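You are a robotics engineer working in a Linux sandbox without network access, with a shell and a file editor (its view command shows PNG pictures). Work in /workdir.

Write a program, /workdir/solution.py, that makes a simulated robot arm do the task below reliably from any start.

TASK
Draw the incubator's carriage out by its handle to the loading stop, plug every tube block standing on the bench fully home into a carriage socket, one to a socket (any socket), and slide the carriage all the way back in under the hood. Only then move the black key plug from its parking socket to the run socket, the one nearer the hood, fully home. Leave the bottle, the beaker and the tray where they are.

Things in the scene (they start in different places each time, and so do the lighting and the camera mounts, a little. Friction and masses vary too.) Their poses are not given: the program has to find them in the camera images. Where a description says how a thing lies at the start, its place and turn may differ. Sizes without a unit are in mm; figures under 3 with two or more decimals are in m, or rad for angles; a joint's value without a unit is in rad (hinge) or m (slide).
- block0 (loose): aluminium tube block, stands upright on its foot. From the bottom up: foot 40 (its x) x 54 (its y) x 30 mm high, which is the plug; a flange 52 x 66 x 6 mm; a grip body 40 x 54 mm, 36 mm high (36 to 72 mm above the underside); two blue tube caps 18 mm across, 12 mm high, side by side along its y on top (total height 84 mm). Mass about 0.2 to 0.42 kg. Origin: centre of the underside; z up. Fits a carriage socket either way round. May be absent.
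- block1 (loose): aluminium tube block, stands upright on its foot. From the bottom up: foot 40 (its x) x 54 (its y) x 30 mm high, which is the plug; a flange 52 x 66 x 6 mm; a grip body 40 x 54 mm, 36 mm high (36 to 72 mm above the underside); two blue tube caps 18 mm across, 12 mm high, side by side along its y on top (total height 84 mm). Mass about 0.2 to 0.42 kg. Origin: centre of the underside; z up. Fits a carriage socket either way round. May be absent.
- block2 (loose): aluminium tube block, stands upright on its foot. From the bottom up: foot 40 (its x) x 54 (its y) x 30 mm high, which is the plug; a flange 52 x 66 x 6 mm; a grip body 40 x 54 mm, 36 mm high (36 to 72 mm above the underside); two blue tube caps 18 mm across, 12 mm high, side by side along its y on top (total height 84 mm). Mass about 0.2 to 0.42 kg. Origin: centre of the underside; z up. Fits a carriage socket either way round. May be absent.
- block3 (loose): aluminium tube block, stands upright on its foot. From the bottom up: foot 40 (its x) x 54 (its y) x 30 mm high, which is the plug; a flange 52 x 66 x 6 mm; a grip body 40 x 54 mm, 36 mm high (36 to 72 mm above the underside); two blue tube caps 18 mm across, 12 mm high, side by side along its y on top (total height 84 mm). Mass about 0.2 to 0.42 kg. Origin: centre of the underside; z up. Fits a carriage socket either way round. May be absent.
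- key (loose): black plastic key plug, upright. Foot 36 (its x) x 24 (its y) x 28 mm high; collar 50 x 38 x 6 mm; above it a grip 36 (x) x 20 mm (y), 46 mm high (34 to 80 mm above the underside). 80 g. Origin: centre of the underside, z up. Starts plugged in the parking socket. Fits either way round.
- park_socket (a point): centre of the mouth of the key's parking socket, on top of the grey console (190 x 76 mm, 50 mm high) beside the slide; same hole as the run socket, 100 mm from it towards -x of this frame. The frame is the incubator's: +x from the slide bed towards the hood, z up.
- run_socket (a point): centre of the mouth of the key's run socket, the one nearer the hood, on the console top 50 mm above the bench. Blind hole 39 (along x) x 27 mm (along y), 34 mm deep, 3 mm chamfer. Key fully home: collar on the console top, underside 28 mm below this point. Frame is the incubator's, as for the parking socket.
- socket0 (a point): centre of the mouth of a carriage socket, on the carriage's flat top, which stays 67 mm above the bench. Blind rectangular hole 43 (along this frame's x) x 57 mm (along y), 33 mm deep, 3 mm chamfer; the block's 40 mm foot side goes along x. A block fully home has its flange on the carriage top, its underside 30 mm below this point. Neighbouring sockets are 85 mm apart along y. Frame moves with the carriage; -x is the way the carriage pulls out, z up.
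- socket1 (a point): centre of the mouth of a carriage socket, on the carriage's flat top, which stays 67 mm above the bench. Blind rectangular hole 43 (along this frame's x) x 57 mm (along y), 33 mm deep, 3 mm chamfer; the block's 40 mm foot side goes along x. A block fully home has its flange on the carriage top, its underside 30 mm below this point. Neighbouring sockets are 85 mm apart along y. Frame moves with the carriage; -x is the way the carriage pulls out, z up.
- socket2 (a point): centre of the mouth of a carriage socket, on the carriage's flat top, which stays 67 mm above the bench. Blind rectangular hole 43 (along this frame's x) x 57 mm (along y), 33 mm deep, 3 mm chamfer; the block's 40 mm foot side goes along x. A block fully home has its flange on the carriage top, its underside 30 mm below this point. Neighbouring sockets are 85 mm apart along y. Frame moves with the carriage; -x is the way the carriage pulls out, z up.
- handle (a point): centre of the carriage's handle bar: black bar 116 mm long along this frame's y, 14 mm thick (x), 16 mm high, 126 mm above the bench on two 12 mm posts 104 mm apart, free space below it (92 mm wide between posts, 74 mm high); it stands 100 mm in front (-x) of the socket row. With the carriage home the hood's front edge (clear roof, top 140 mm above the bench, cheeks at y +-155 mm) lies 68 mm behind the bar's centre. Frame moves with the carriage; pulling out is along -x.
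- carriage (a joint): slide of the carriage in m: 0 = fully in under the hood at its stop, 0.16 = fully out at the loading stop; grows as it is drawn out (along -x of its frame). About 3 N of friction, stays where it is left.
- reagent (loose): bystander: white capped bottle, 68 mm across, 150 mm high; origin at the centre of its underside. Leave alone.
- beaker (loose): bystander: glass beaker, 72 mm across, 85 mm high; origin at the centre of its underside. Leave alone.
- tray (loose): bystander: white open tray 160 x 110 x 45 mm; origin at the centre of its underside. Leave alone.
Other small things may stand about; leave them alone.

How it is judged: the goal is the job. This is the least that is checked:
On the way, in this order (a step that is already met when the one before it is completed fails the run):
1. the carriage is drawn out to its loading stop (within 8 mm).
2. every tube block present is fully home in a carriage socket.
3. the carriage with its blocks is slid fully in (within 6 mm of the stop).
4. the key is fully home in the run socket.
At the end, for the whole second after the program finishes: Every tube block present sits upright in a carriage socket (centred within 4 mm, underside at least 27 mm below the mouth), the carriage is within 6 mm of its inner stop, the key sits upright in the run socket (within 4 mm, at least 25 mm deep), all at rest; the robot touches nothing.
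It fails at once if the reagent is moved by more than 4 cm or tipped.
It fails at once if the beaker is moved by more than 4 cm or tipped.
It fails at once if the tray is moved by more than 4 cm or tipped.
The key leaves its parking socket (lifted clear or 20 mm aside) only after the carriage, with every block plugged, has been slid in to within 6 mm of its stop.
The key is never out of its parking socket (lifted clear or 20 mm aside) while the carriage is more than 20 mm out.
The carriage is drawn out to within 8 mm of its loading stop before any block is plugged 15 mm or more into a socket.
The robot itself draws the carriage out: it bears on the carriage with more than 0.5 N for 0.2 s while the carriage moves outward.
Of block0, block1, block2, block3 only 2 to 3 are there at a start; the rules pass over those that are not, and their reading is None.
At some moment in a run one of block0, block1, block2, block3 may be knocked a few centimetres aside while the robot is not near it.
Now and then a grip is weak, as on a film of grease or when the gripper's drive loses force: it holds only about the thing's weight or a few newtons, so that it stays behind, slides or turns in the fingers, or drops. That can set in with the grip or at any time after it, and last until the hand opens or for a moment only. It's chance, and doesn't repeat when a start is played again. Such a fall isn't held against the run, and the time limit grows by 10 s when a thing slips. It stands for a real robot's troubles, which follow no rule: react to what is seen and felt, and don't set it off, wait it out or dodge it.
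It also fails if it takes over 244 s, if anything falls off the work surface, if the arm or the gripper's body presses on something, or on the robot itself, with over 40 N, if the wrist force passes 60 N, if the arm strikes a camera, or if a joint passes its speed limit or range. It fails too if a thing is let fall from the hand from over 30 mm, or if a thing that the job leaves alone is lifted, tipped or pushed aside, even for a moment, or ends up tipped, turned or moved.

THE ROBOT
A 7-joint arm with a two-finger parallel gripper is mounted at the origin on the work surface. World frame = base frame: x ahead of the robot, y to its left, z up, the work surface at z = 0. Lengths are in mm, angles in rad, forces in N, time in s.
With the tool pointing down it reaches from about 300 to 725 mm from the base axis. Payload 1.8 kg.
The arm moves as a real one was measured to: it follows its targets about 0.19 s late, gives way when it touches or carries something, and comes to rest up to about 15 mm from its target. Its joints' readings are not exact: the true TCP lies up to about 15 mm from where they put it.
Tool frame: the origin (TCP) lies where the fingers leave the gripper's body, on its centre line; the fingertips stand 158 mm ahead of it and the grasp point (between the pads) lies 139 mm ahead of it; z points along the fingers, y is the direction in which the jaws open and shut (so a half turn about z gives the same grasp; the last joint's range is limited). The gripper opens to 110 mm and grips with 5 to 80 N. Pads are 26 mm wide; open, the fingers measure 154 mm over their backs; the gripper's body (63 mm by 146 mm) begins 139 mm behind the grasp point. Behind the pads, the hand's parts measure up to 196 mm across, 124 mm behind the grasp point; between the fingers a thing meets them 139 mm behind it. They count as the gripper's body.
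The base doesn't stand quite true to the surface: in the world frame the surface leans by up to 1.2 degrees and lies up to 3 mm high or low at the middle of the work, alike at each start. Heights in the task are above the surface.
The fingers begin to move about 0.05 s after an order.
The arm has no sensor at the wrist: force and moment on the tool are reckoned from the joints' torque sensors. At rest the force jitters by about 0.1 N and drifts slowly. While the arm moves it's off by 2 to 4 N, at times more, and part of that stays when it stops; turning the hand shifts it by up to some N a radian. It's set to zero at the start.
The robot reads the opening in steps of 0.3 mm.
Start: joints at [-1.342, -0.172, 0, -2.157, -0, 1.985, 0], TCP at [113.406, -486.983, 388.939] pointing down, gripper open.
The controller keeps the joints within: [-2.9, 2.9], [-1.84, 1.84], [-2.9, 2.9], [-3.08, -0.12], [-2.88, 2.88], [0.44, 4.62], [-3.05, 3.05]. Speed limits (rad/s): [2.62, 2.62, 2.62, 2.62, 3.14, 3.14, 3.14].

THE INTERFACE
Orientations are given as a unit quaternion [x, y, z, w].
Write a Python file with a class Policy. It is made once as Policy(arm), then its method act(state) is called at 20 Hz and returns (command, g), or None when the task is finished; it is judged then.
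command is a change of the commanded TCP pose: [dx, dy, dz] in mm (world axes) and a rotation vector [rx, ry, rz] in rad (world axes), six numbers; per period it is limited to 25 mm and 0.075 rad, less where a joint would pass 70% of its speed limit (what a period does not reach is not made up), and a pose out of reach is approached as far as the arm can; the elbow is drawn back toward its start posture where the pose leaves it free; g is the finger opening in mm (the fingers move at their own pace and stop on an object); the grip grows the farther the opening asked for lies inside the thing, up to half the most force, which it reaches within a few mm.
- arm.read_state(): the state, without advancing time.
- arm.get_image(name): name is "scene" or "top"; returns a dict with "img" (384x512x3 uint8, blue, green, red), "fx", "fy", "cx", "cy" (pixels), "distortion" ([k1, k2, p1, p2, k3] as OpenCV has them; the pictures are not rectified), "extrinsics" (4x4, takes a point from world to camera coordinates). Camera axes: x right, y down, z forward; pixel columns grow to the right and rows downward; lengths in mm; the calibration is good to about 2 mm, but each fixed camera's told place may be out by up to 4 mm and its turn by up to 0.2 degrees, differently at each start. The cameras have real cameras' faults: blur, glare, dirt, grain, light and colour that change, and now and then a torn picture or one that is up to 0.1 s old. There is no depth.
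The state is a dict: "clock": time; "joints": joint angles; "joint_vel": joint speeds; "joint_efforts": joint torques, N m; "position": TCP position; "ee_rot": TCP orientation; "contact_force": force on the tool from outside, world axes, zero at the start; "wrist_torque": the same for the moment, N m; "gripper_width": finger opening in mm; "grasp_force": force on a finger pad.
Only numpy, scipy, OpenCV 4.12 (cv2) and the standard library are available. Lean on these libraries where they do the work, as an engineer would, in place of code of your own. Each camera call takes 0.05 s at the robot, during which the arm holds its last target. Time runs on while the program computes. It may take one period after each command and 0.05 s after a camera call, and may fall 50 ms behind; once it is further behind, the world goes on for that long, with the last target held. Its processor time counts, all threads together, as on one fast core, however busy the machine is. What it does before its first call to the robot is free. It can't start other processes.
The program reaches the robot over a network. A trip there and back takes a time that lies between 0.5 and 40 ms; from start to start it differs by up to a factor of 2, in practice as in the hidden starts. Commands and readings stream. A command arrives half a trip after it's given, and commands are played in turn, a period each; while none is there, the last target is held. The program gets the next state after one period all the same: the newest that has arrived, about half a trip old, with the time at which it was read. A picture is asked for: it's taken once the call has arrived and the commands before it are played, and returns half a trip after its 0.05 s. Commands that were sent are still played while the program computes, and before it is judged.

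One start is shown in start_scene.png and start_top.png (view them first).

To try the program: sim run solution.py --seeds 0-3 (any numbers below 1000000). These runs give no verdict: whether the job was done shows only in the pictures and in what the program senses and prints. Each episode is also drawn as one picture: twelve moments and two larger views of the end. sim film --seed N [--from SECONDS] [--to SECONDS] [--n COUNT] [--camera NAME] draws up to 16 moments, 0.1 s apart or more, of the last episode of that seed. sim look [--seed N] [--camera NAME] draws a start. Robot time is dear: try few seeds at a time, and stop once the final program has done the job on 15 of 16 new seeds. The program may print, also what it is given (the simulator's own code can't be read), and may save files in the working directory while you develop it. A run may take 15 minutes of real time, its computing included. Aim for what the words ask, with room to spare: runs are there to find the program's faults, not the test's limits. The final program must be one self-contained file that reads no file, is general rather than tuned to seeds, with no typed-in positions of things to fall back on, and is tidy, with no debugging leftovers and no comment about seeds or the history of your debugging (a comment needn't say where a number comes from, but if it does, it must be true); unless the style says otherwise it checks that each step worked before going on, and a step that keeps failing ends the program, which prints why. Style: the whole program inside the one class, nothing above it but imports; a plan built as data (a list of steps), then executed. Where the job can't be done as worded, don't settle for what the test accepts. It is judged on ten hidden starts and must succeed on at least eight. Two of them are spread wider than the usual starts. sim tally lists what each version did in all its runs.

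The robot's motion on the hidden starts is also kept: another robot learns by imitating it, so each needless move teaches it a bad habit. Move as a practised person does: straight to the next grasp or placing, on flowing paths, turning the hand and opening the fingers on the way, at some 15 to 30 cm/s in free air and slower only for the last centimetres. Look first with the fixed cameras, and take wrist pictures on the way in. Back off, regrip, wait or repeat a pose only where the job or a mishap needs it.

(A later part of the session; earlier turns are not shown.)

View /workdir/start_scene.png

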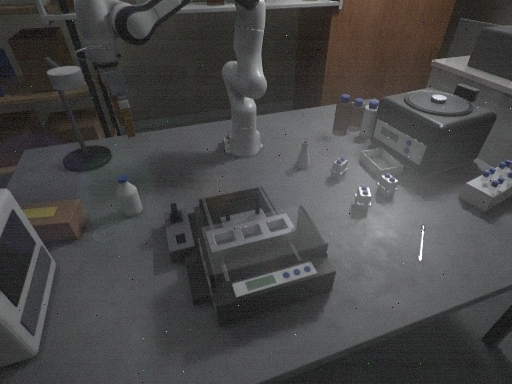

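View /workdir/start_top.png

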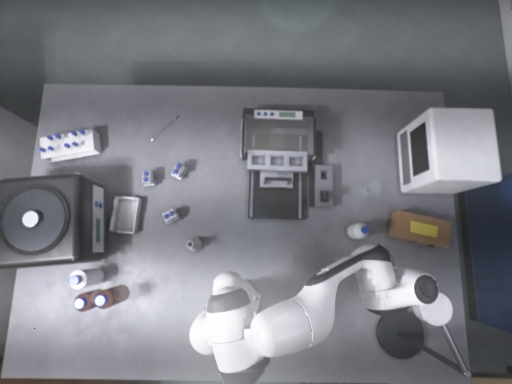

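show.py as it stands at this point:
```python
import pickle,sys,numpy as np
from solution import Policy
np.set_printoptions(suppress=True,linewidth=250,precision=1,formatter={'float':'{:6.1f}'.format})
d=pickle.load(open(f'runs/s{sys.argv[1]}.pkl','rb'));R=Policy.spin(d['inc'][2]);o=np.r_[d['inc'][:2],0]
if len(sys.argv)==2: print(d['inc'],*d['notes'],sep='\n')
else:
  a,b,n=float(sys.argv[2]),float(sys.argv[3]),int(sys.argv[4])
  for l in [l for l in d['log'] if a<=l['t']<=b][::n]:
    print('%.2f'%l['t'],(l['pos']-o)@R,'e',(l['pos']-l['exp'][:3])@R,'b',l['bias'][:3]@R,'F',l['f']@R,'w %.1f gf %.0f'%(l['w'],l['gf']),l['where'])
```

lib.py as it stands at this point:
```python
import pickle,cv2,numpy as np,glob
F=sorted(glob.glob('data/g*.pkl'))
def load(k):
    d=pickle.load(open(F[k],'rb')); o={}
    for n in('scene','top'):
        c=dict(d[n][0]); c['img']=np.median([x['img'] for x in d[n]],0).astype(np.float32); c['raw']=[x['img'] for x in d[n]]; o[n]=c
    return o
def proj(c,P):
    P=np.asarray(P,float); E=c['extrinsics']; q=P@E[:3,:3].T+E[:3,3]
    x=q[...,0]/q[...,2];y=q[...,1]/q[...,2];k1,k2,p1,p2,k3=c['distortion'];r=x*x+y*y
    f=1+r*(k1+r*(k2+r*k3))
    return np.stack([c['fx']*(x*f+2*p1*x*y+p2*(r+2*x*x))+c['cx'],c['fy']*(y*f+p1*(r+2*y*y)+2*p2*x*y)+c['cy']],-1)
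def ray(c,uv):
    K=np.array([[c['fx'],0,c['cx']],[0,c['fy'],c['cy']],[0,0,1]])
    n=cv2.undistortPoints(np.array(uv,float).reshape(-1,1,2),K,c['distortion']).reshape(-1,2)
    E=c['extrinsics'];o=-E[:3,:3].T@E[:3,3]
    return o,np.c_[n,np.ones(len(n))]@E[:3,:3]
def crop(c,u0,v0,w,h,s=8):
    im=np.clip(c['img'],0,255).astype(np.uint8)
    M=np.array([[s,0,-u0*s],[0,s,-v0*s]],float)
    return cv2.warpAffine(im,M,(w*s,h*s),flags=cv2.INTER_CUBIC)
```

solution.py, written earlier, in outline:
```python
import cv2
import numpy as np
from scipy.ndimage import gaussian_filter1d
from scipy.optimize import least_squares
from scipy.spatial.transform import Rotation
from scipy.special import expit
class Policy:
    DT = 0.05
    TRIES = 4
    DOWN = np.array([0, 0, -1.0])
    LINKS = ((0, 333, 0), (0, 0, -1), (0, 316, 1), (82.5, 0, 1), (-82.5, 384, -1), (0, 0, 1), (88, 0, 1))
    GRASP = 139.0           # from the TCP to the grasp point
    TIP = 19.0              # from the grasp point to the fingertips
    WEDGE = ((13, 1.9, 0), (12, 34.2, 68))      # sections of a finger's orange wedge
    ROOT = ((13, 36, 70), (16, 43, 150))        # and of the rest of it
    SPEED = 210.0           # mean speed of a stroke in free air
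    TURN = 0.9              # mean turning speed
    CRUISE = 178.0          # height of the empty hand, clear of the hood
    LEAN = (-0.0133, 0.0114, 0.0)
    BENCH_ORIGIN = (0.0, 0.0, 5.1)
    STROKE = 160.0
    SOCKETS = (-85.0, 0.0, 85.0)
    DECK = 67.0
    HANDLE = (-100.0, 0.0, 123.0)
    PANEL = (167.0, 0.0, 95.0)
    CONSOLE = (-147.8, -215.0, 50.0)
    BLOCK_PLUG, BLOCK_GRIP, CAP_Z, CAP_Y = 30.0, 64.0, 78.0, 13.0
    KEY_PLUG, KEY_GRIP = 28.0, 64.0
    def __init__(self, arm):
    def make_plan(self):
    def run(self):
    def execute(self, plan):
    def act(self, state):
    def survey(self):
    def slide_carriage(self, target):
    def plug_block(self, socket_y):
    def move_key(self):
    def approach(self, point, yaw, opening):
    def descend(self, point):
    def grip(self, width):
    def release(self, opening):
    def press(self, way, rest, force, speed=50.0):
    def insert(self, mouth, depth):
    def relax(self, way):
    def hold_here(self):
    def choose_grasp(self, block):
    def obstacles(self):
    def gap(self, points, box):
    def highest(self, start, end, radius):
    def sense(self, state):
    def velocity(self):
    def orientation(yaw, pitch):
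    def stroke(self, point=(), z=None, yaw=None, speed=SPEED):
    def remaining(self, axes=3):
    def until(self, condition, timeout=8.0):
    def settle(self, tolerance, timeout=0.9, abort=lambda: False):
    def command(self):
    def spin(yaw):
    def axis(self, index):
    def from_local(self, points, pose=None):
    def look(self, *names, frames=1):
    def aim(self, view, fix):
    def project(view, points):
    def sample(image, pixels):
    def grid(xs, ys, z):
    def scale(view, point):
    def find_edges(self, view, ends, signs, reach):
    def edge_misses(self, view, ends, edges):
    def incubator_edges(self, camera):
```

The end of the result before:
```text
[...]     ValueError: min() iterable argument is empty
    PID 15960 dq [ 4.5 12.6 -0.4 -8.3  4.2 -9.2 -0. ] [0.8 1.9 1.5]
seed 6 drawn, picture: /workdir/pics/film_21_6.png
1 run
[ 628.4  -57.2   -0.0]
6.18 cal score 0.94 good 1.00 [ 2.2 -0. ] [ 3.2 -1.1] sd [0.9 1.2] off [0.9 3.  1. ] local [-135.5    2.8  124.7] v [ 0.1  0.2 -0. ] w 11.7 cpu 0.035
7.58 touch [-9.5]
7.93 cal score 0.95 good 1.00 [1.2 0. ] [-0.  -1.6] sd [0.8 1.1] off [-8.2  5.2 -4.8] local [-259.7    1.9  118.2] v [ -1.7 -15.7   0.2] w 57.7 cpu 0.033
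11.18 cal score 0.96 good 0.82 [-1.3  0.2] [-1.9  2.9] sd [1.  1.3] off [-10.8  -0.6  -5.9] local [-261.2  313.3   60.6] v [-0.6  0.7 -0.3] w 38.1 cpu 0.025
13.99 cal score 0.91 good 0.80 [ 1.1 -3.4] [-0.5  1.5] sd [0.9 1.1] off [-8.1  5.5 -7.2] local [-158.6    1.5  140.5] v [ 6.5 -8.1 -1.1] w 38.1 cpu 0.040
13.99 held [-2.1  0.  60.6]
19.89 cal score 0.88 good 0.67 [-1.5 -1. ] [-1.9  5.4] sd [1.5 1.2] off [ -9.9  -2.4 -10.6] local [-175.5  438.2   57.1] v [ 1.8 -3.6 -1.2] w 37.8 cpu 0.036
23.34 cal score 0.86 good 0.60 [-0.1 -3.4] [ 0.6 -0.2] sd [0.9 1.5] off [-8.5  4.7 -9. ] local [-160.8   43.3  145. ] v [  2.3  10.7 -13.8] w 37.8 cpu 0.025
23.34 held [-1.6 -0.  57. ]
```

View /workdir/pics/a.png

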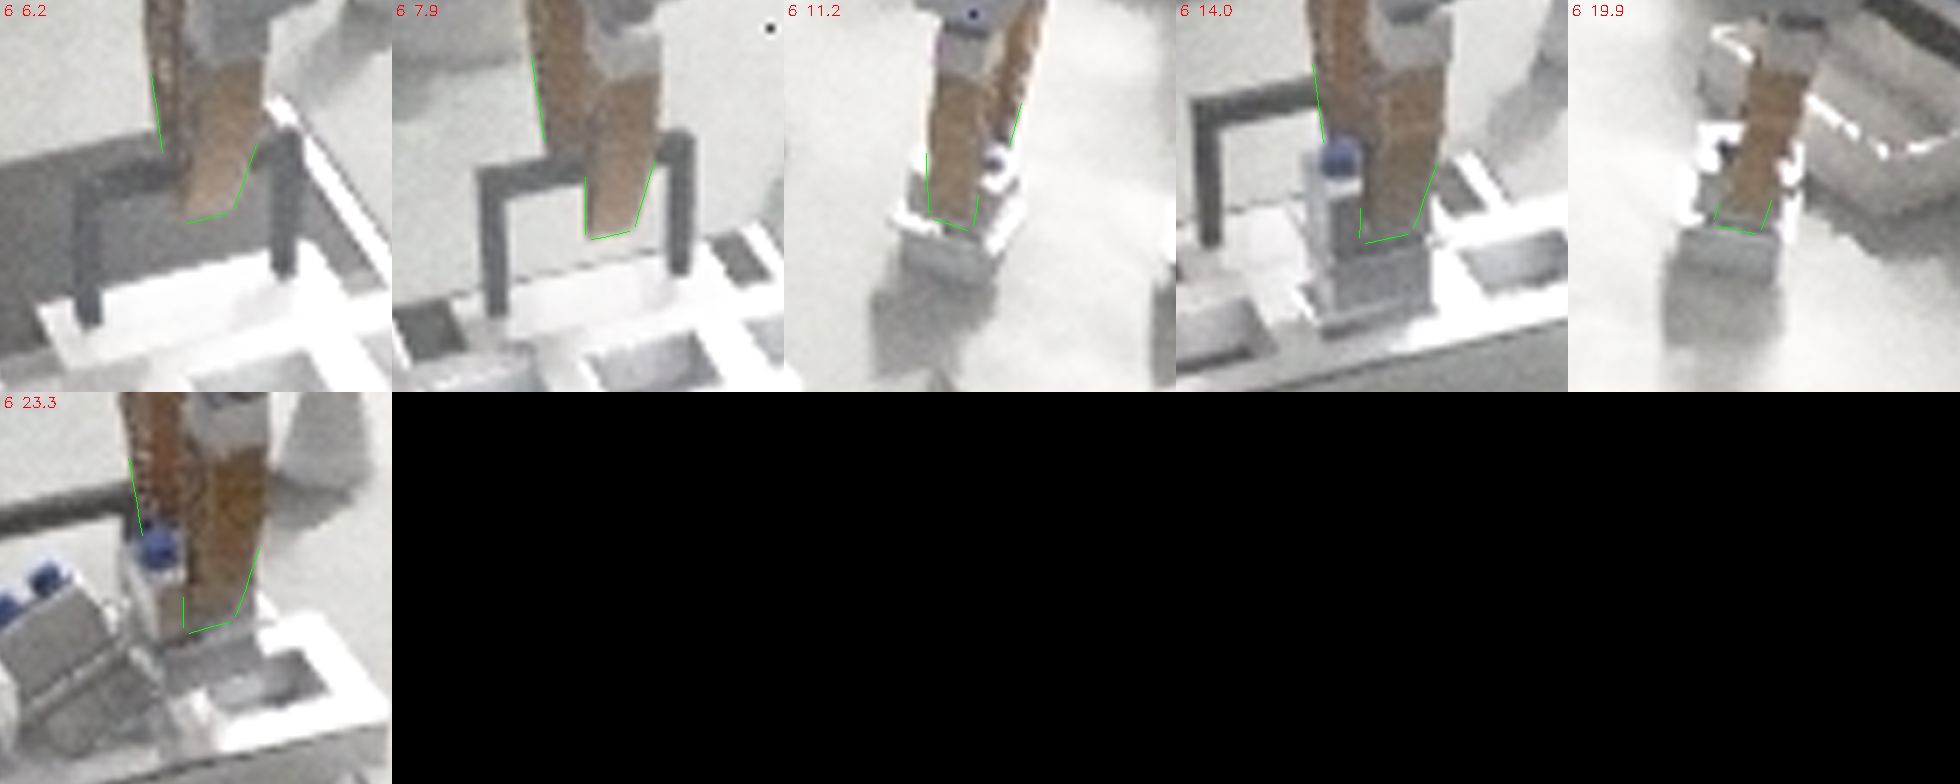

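```bash
cd /workdir; python3 show.py 6 4.3 15.6 2; cat > ov.py <<'E'
import pickle,sys,numpy as np,cv2
from solution import Policy
from lib import crop
d=pickle.load(open(f'runs/s{sys.argv[1]}.pkl','rb'));T=[]
for t in sys.argv[2:]:
    sh=min((s for s in d['shots']),key=lambda s:abs(s['state']['clock']-float(t)));v=sh['views'][0]
    p=Policy(None);p.error=sh['error'];p.sense(sh['state']);p.incubator=d['inc'];print(p.find_travel([dict(v,red=v['img'][...,2].astype(np.float32))]),p.rotation.as_euler('ZYX',degrees=True))
    u=p.project(v,p.position-[0,0,30]).round()-35;a=crop(v,u[0],u[1],70,70,12);b=a.copy()
    def poly(P,c):cv2.polylines(a,[np.int32((p.project(v,P)-u)*12)],True,c)
    S=np.array([[-1,-1,0],[1,-1,0],[1,1,0],[-1,1,0]])
    for y in p.SOCKETS:poly(p.from_local(S*[24.5,31.5,0]+[-160,y,67]),(0,0,255))
    poly(p.from_local(S*[45,135,0]+[-160,0,67]),(0,0,255));poly(p.from_local(S*[7,58,0]+[-260,0,134]),(0,0,255))
    for hx,hy,z in((27,20,0),(33,26,36),(27,20,72)):poly(p.hand_points(S*[hx,hy,0]+[0,0,62-z]),(0,255,0))
    T.append(np.hstack([a,b]))
cv2.imwrite('pics/a.png',np.vstack(T))
E
python3 ov.py 6 14 7.9
```

View /workdir/pics/a.png

```text
4.33 [-181.4  -32.3  181.6] e [ -10.9    4.2    0.7] b [   2.2    4.0    0.9] F [  -5.5   -6.5   -0.0] w 57.9 gf 0 slide_carriage/approach/until
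4.42 [-171.4  -19.8  177.1] e [  -9.8    5.1   -0.7] b [   3.2    3.5    0.9] F [  -5.3   -6.9   -0.5] w 57.9 gf 0 slide_carriage/descend/settle/until
4.53 [-162.2  -10.0  176.2] e [  -7.9    5.0   -0.7] b [   4.3    2.8    1.1] F [  -5.1   -7.9   -0.3] w 57.9 gf 0 slide_carriage/descend/settle/until
4.62 [-154.0   -2.7  176.0] e [  -5.5    4.4    1.0] b [   5.5    1.9    1.0] F [  -5.6   -7.2    0.8] w 57.9 gf 0 slide_carriage/descend/settle/until
4.72 [-147.3    2.3  172.5] e [  -3.0    3.6    3.5] b [   6.5    0.8    0.4] F [  -5.3   -6.9    1.2] w 57.9 gf 0 slide_carriage/descend/settle/until
4.83 [-142.6    5.1  163.4] e [  -1.1    3.0    5.3] b [   7.2   -0.6   -0.1] F [  -5.6   -5.6    1.3] w 57.9 gf 0 slide_carriage/descend/settle/until
4.92 [-138.5    5.5  150.7] e [   0.9    2.3    6.0] b [   7.0   -1.7   -0.7] F [  -4.6   -5.9    1.1] w 57.9 gf 0 slide_carriage/descend/settle/until
5.03 [-136.3    4.0  136.6] e [   1.6    1.3    3.8] b [   6.1   -2.6   -1.3] F [  -5.3   -5.9    1.3] w 57.9 gf 0 slide_carriage/descend/settle/until
5.12 [-136.0    2.1  125.3] e [   1.2    0.4   -0.1] b [   5.2   -3.0   -1.5] F [  -4.4   -6.5   -0.2] w 57.9 gf 0 slide_carriage/descend/settle/until
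5.22 [-136.0    0.6  119.7] e [   1.1   -0.1   -1.7] b [   4.4   -3.0   -0.5] F [  -4.9   -6.6    0.0] w 57.9 gf 0 slide_carriage/descend/settle/until
5.33 [-135.6   -0.2  118.7] e [   1.3   -0.1   -1.3] b [   3.3   -2.8    0.7] F [  -5.2   -6.4    0.7] w 57.9 gf 0 slide_carriage/descend/settle/until
5.42 [-134.6    0.1  119.0] e [   1.9    0.2   -1.2] b [   1.9   -2.9    1.6] F [  -5.4   -6.0    0.9] w 57.9 gf 0 slide_carriage/descend/settle/until
5.53 [-134.1    0.8  119.4] e [   1.9    0.5   -1.2] b [   0.3   -3.3    2.5] F [  -5.6   -6.3    0.8] w 57.9 gf 0 slide_carriage/descend/settle/until
5.62 [-134.6    1.2  120.0] e [   1.5    0.5   -1.0] b [  -1.0   -3.7    3.3] F [  -4.8   -6.8    0.4] w 57.9 gf 0 slide_carriage/descend/settle/until
5.72 [-135.8    1.0  120.9] e [   0.9    0.3   -0.6] b [  -1.8   -4.0    3.9] F [  -4.2   -6.3    0.2] w 57.9 gf 0 slide_carriage/descend/settle/until
5.83 [-137.2    0.5  121.9] e [   0.8    0.1   -0.5] b [  -1.8   -4.0    3.9] F [  -4.3   -6.5   -0.1] w 57.9 gf 0 slide_carriage/grip/until
5.92 [-138.3    0.0  122.8] e [   0.5   -0.1   -0.0] b [  -1.8   -4.0    3.9] F [  -3.8   -6.3   -0.2] w 32.1 gf 0 slide_carriage/grip/until
6.03 [-136.3   -0.2  123.6] e [   2.9   -0.2    0.6] b [  -1.8   -4.0    3.9] F [  -3.1   -4.9   -3.7] w 11.7 gf 40 slide_carriage/grip/until
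6.12 [-135.5    2.8  124.7] e [   0.1    0.0   -0.1] b [  -4.7   -3.8    3.3] F [  -3.3   -5.2   -2.1] w 11.7 gf 40 slide_carriage/until
6.28 [-135.5    2.8  124.7] e [   0.1    0.0   -0.0] b [  -4.7   -3.8    3.3] F [  -2.9   -5.2   -2.2] w 11.7 gf 40 slide_carriage/until
6.38 [-135.6    2.8  124.6] e [   1.3    0.0   -0.1] b [  -5.3   -3.8    3.3] F [  -1.4   -4.8   -2.0] w 11.7 gf 40 slide_carriage/until
6.48 [-137.0    2.8  124.6] e [   5.3   -0.0   -0.1] b [  -6.4   -3.8    3.3] F [   0.4   -4.6   -1.2] w 11.7 gf 40 slide_carriage/until
6.58 [-143.2    2.8  124.5] e [  10.4   -0.0   -0.2] b [  -7.4   -3.8    3.3] F [   2.3   -3.7   -1.4] w 11.7 gf 40 slide_carriage/until
6.68 [-155.1    2.8  124.4] e [  14.6   -0.0   -0.3] b [  -8.3   -3.8    3.3] F [   2.9   -3.3   -2.3] w 11.7 gf 40 slide_carriage/until
6.78 [-172.0    2.9  124.2] e [  16.8    0.1   -0.4] b [  -9.2   -3.8    3.3] F [   2.9   -2.1   -2.3] w 11.7 gf 40 slide_carriage/until
6.88 [-191.5    3.0  124.1] e [  16.4    0.1   -0.6] b [ -10.0   -3.8    3.3] F [   2.5   -2.3   -3.1] w 11.7 gf 40 slide_carriage/until
6.98 [-211.1    3.1  123.9] e [  15.1    0.2   -0.8] b [ -10.0   -3.8    3.3] F [   2.2   -2.3   -3.5] w 11.7 gf 40 slide_carriage/press
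7.08 [-228.4    3.2  123.8] e [  12.9    0.3   -0.9] b [ -10.0   -3.8    3.3] F [  -0.2   -2.1   -3.2] w 11.7 gf 40 slide_carriage/press
7.18 [-242.5    3.2  123.7] e [  10.0    0.4   -1.0] b [ -10.0   -3.8    3.3] F [   0.2   -2.9   -2.7] w 11.7 gf 40 slide_carriage/press
7.28 [-251.1    3.3  123.7] e [   8.8    0.5   -1.0] b [ -10.0   -3.8    3.3] F [  11.2   -3.1  -17.2] w 11.7 gf 40 slide_carriage/press
7.38 [-251.1    3.4  123.7] e [  23.9    0.6   -1.0] b [  -0.0   -3.8    3.3] F [  11.8   -2.6  -10.6] w 11.7 gf 40 slide_carriage/relax/until
7.48 [-250.9    3.4  123.7] e [  23.6    0.6   -0.9] b [  -0.0   -3.8    3.3] F [   9.3   -2.8   -8.5] w 11.7 gf 40 slide_carriage/relax/until
7.58 [-259.5    6.1  116.8] e [  13.4    0.6   -0.9] b [  -0.0   -3.8    3.3] F [  -0.2   -3.0   -1.9] w 11.7 gf 40 slide_carriage/release/until
7.68 [-259.8    5.8  116.8] e [   4.3    0.3   -0.8] b [  -0.0   -3.8    3.3] F [  -2.7   -5.0    0.9] w 20.9 gf 0 slide_carriage/release/until
7.78 [-259.5    4.0  117.0] e [   0.5   -1.5   -0.6] b [  -0.0   -3.8    3.3] F [  -3.1   -5.3    0.9] w 50.9 gf 0 slide_carriage/release/until
7.88 [-259.7    1.9  118.2] e [  -0.7   -0.4    0.0] b [  -0.2   -0.6    3.9] F [  -3.7   -4.9    1.0] w 57.7 gf 0 plug_block/approach/until
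8.03 [-259.8    1.3  118.2] e [  -0.1   -0.6   -0.1] b [   0.0   -0.2    3.9] F [  -3.7   -4.7    1.0] w 57.9 gf 0 plug_block/approach/until
8.13 [-259.8    1.0  118.6] e [  -0.0   -0.5   -1.4] b [   0.0    0.3    4.5] F [  -4.2   -5.0    0.4] w 57.9 gf 0 plug_block/approach/until
8.23 [-260.0    0.9  121.9] e [  -0.2   -0.6   -4.3] b [   0.1    0.7    5.3] F [  -3.8   -5.8   -1.2] w 57.9 gf 0 plug_block/approach/until
8.33 [-259.3    0.8  131.1] e [   0.4   -0.7   -6.8] b [   0.0    1.1    6.0] F [  -4.6   -5.4   -2.0] w 57.9 gf 0 plug_block/approach/until
8.43 [-257.6    0.9  145.5] e [   1.5   -1.3   -6.8] b [  -0.5    1.6    6.6] F [  -4.0   -5.4   -1.0] w 68.3 gf 0 plug_block/approach/until
8.53 [-256.0    2.3  161.5] e [   2.6   -3.5   -4.2] b [  -1.3    2.4    7.1] F [  -4.2   -6.6    0.0] w 69.9 gf 0 plug_block/approach/until
8.63 [-255.3    9.0  174.3] e [   3.3   -6.2   -0.5] b [  -1.7    3.2    7.3] F [  -4.1   -7.3    0.4] w 69.9 gf 0 plug_block/approach/until
8.73 [-255.8   23.9  180.7] e [   3.3   -7.6    2.1] b [  -1.9    3.7    7.2] F [  -4.4   -8.1    1.4] w 69.9 gf 0 plug_block/approach/until
8.83 [-256.7   46.3  182.7] e [   3.0   -7.2    3.3] b [  -2.0    4.0    7.0] F [  -4.8   -8.1    1.1] w 69.9 gf 0 plug_block/approach/until
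8.93 [-258.6   73.7  182.0] e [   1.7   -6.2    3.0] b [  -2.1    4.2    6.9] F [  -4.1   -7.6    0.2] w 69.9 gf 0 plug_block/approach/until
9.03 [-261.6  103.2  181.6] e [  -0.8   -6.1    3.1] b [  -2.1    4.3    6.9] F [  -3.9   -6.2    0.1] w 69.9 gf 0 plug_block/approach/until
9.13 [-264.3  133.4  182.3] e [  -3.0   -6.9    4.1] b [  -2.0    4.5    6.8] F [  -4.9   -7.3   -0.9] w 69.9 gf 0 plug_block/approach/until
9.23 [-266.4  163.7  183.5] e [  -4.7   -8.1    5.3] b [  -2.0    4.6    6.7] F [  -4.9   -8.0    0.8] w 69.9 gf 0 plug_block/approach/until
9.33 [-268.2  193.2  184.5] e [  -6.1   -9.3    6.3] b [  -1.8    4.9    6.5] F [  -4.6   -7.6   -0.7] w 69.9 gf 0 plug_block/approach/until
9.43 [-269.7  221.3  185.3] e [  -7.2  -10.3    7.0] b [  -1.6    5.1    6.4] F [  -4.4   -7.0   -0.1] w 69.9 gf 0 plug_block/approach/until
9.53 [-271.1  247.7  185.6] e [  -8.2   -9.9    7.1] b [  -1.4    5.4    6.1] F [  -5.1   -5.8    1.4] w 69.9 gf 0 plug_block/approach/until
9.68 [-272.8  282.8  185.3] e [  -9.3   -6.1    6.9] b [  -0.9    5.8    5.8] F [  -5.7   -3.7    0.7] w 69.9 gf 0 plug_block/descend/settle/until
9.78 [-273.4  298.4  184.3] e [  -8.8   -3.1    6.1] b [   0.4    6.3    4.9] F [  -5.6   -4.5    0.3] w 69.9 gf 0 plug_block/descend/settle/until
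9.88 [-272.0  307.5  181.5] e [  -5.7   -0.9    6.1] b [   2.4    6.8    3.5] F [  -6.1   -4.2    1.2] w 69.9 gf 0 plug_block/descend/settle/until
9.98 [-269.5  312.1  174.0] e [  -2.6    0.5    7.4] b [   4.1    6.7    2.5] F [  -6.4   -2.9    1.3] w 69.9 gf 0 plug_block/descend/settle/until
10.08 [-266.0  314.8  162.1] e [  -0.4    1.9   10.0] b [   4.5    6.0    1.7] F [  -6.3   -1.5    3.2] w 69.9 gf 0 plug_block/descend/settle/until
10.18 [-262.8  315.6  145.2] e [   1.0    2.2   11.3] b [   4.2    5.2    1.1] F [  -5.6   -2.8    3.4] w 69.9 gf 0 plug_block/descend/settle/until
10.28 [-261.2  314.8  124.9] e [   1.4    1.7   10.6] b [   3.7    4.6    0.6] F [  -5.2   -3.5    1.8] w 69.9 gf 0 plug_block/descend/settle/until
10.38 [-261.2  313.5  104.0] e [   0.9    0.9    8.4] b [   3.3    4.2    0.0] F [  -6.2   -4.4    1.0] w 69.9 gf 0 plug_block/descend/settle/until
10.48 [-262.2  312.6   85.5] e [   0.1    0.4    5.4] b [   3.2    3.9   -0.5] F [  -5.2   -3.0    1.4] w 69.9 gf 0 plug_block/descend/settle/until
10.58 [-263.4  312.3   71.6] e [  -0.4    0.4    2.0] b [   3.4    3.7   -1.0] F [  -5.9   -3.6    1.0] w 69.9 gf 0 plug_block/descend/settle/until
10.68 [-264.0  312.8   63.8] e [  -0.5    0.7   -0.5] b [   3.8    3.1   -0.9] F [  -7.0   -3.6    1.3] w 69.9 gf 0 plug_block/descend/settle/until
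10.78 [-263.4  313.6   61.4] e [   0.1    1.0   -0.8] b [   3.9    2.4   -0.3] F [  -7.5   -3.7    1.9] w 69.9 gf 0 plug_block/descend/settle/until
10.88 [-262.2  314.3   61.6] e [   1.1    2.2   -0.9] b [   3.9    2.4   -0.3] F [  -7.6   -3.8    1.6] w 69.9 gf 0 plug_block/grip/until
10.98 [-261.3  314.9   61.8] e [   1.8    3.3   -1.5] b [   3.9    2.4   -0.3] F [  -8.1   -4.2    1.2] w 44.3 gf 0 plug_block/grip/until
11.08 [-261.2  315.1   61.8] e [   1.9    3.7   -2.0] b [   3.9    2.4   -0.3] F [  -8.5   -4.6    2.4] w 38.1 gf 40 plug_block/grip/until
11.23 [-261.2  313.3   60.6] e [  -0.0    0.0    2.4] b [   2.0   -1.5    4.4] F [  -8.4   -4.9    2.9] w 38.1 gf 40 plug_block/until
11.33 [-261.2  313.3   60.7] e [   0.0    0.0    0.1] b [   2.0   -1.6    3.9] F [  -7.7   -4.4   -1.1] w 38.1 gf 40 plug_block/until
11.43 [-261.1  313.3   61.4] e [   0.1    0.0   -3.7] b [   2.0   -1.6    4.7] F [  -7.8   -4.5   -2.8] w 38.1 gf 40 plug_block/until
11.53 [-258.9  314.0   65.8] e [   1.6    0.5   -8.9] b [   1.3   -1.8    5.8] F [  -6.4   -3.8   -4.3] w 38.1 gf 40 plug_block/until
11.63 [-257.3  312.6   76.1] e [   2.4   -0.7  -13.7] b [   0.4   -1.7    6.7] F [  -6.1   -4.2   -5.5] w 38.1 gf 40 plug_block/until
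11.73 [-256.3  310.5   92.8] e [   2.7   -1.6  -14.9] b [  -0.6   -1.1    7.5] F [  -5.7   -2.8   -4.3] w 38.1 gf 40 plug_block/until
11.83 [-254.9  308.0  112.9] e [   2.9   -0.3  -12.1] b [  -1.5   -0.9    8.3] F [  -5.6   -2.5   -4.0] w 38.1 gf 40 plug_block/until
11.93 [-252.4  301.6  131.6] e [   2.9    1.6   -6.8] b [  -2.0   -1.0    9.0] F [  -5.9   -2.1   -2.8] w 38.1 gf 40 plug_block/until
12.03 [-248.0  288.8  144.7] e [   3.3    2.9   -1.3] b [  -2.2   -1.3    9.2] F [  -7.1   -0.5   -2.0] w 38.1 gf 40 plug_block/until
12.13 [-241.1  270.6  151.2] e [   4.1    4.3    2.5] b [  -2.4   -1.4    9.1] F [  -6.6   -2.5   -2.6] w 38.1 gf 40 plug_block/until
12.23 [-233.9  248.3  152.0] e [   3.8    5.9    3.1] b [  -2.6   -1.6    9.0] F [  -6.0   -2.8   -2.4] w 38.1 gf 40 plug_block/until
12.33 [-226.5  222.8  150.3] e [   2.6    7.4    1.9] b [  -2.6   -1.8    8.9] F [  -6.4   -3.9   -1.3] w 38.1 gf 40 plug_block/until
12.43 [-218.3  194.3  148.5] e [   1.5    7.8    0.6] b [  -2.7   -2.0    8.9] F [  -4.8   -2.8   -2.0] w 38.1 gf 40 plug_block/until
12.53 [-209.0  163.6  147.6] e [   1.1    7.0    0.0] b [  -2.7   -2.1    8.9] F [  -4.2   -4.9   -1.3] w 38.1 gf 40 plug_block/until
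12.63 [-200.8  132.4  147.1] e [  -0.3    5.6   -0.4] b [  -2.7   -2.3    8.9] F [  -5.0   -5.3   -3.0] w 38.1 gf 40 plug_block/until
12.73 [-194.9  102.3  146.6] e [  -3.7    4.2   -1.0] b [  -2.6   -2.4    8.9] F [  -4.9   -4.8   -3.6] w 38.1 gf 40 plug_block/until
12.83 [-189.7   74.9  147.3] e [  -7.0    3.5   -0.3] b [  -2.4   -2.5    8.9] F [  -4.7   -4.4   -4.3] w 38.1 gf 40 plug_block/until
12.93 [-184.2   51.1  149.0] e [  -8.9    3.3    1.4] b [  -2.1   -2.6    8.9] F [  -4.4   -4.5   -2.7] w 38.1 gf 40 plug_block/settle/until
13.03 [-178.7   31.4  150.4] e [  -9.5    3.2    3.2] b [  -1.6   -2.8    8.8] F [  -4.7   -5.7   -3.6] w 38.1 gf 40 plug_block/settle/until
13.13 [-174.6   16.2  149.7] e [  -9.5    2.5    4.3] b [  -0.7   -3.0    8.4] F [  -4.1   -6.2   -2.9] w 38.1 gf 40 plug_block/settle/until
13.23 [-172.3    6.3  147.2] e [  -8.4    1.1    3.2] b [   1.4   -3.4    7.5] F [  -3.1   -6.6   -2.1] w 38.1 gf 40 plug_block/settle/until
13.33 [-170.7    2.1  144.6] e [  -5.4    0.2    1.2] b [   5.0   -3.6    6.6] F [  -3.6   -6.6   -2.7] w 38.1 gf 40 plug_block/settle/until
13.43 [-169.0    1.5  142.9] e [  -3.1    0.2    0.2] b [   7.5   -3.7    6.4] F [  -4.5   -6.5   -2.7] w 38.1 gf 40 plug_block/settle/until
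13.53 [-166.3    2.3  142.0] e [  -1.8    0.5    0.0] b [   8.9   -4.0    6.4] F [  -4.5   -7.2   -2.9] w 38.1 gf 40 plug_block/settle/until
13.63 [-163.4    3.2  141.6] e [  -0.7    0.7   -0.0] b [   9.6   -4.4    6.4] F [  -4.6   -7.7   -2.6] w 38.1 gf 40 plug_block/settle/until
13.73 [-161.1    3.5  141.4] e [   0.0    0.5   -0.1] b [   9.7   -4.9    6.4] F [  -4.3   -7.8   -3.1] w 38.1 gf 40 plug_block/settle/until
13.83 [-159.6    3.1  141.2] e [   0.3    0.2   -0.1] b [   9.4   -5.1    6.5] F [  -4.9   -7.5   -2.6] w 38.1 gf 40 plug_block/settle/until
13.93 [-158.6    1.5  140.5] e [   0.5   -0.4   -0.2] b [   9.0   -5.0    6.7] F [  -4.5   -7.2   -2.9] w 38.1 gf 40 plug_block/insert/settle/until
14.09 [-158.6    0.9  140.5] e [   0.4   -0.4   -0.1] b [   8.7   -4.6    6.8] F [  -4.5   -7.0   -3.0] w 38.1 gf 40 plug_block/insert/settle/until
14.19 [-158.7    0.6  140.3] e [   0.4   -0.5    0.8] b [   8.4   -4.3    6.4] F [  -4.3   -6.9   -2.7] w 38.1 gf 40 plug_block/insert/settle/until
14.29 [-158.8    0.5  138.9] e [   0.4   -0.6    1.8] b [   8.1   -3.8    5.5] F [  -4.0   -6.9   -2.1] w 38.1 gf 40 plug_block/insert/settle/until
14.39 [-158.5    0.5  136.4] e [   0.7   -0.6    1.5] b [   7.6   -3.3    4.4] F [  -3.6   -6.7   -2.0] w 38.1 gf 40 plug_block/insert/settle/until
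14.49 [-158.1    0.5  134.1] e [   0.8   -0.6    0.7] b [   6.9   -2.8    3.8] F [  -3.9   -6.7   -1.4] w 38.1 gf 40 plug_block/insert/settle/until
14.59 [-157.7    0.5  132.5] e [   0.9   -0.6    0.1] b [   6.2   -2.3    3.6] F [  -4.2   -6.5   -1.4] w 38.1 gf 40 plug_block/insert/settle/until
14.69 [-157.8    0.4  131.5] e [   0.7   -0.6   -0.2] b [   5.5   -1.8    3.7] F [  -4.2   -6.8   -1.0] w 38.1 gf 40 plug_block/insert/settle/until
14.79 [-158.0    0.3  130.8] e [   0.6   -0.7   -0.4] b [   5.0   -1.3    4.0] F [  -4.0   -6.7   -0.8] w 38.1 gf 40 plug_block/insert/settle/until
14.89 [-158.2    0.2  130.2] e [   1.1   -1.3   -1.0] b [   5.0   -1.3    4.0] F [  -4.0   -6.5   -0.5] w 38.1 gf 40 plug_block/insert/press
14.99 [-158.3    0.1  129.6] e [   1.5   -1.8   -0.8] b [   5.0   -1.3    4.0] F [  -3.7   -6.5   -0.5] w 38.1 gf 40 plug_block/insert/press
15.09 [-158.5   -0.2  127.8] e [   1.6   -2.3    0.4] b [   5.0   -1.3    4.0] F [  -3.6   -6.6   -0.6] w 38.1 gf 40 plug_block/insert/press
15.19 [-158.3   -0.2  126.3] e [   1.7   -2.4    3.5] b [   5.0   -1.3    4.0] F [  -5.7   -5.8    7.1] w 37.8 gf 40 plug_block/insert/press
15.29 [-158.3   -0.1  126.2] e [   1.7   -2.3    4.5] b [   5.0   -1.3    0.0] F [  -6.3   -5.6    9.3] w 37.8 gf 40 plug_block/insert/relax/until
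15.39 [-158.3    0.3  125.9] e [   1.8   -1.8    7.7] b [   5.0   -1.3    0.0] F [  -5.9   -5.9   10.0] w 37.8 gf 40 plug_block/insert/relax/until
15.49 [-158.2    0.0  126.2] e [   1.8   -2.1    5.4] b [   5.0   -1.3    0.0] F [  -5.6   -5.6    5.8] w 37.8 gf 40 plug_block/approach/until
15.59 [-158.2   -0.1  126.2] e [   1.8   -2.2    2.0] b [   5.0   -1.3    0.0] F [  -5.8   -5.7    6.0] w 37.8 gf 40 plug_block/approach/until
158.0 [ 8.80731087e+01 -3.92021645e-03 -1.79934453e+02]
158.0 [  87.92847145    0.3287334  -179.95392948]
```

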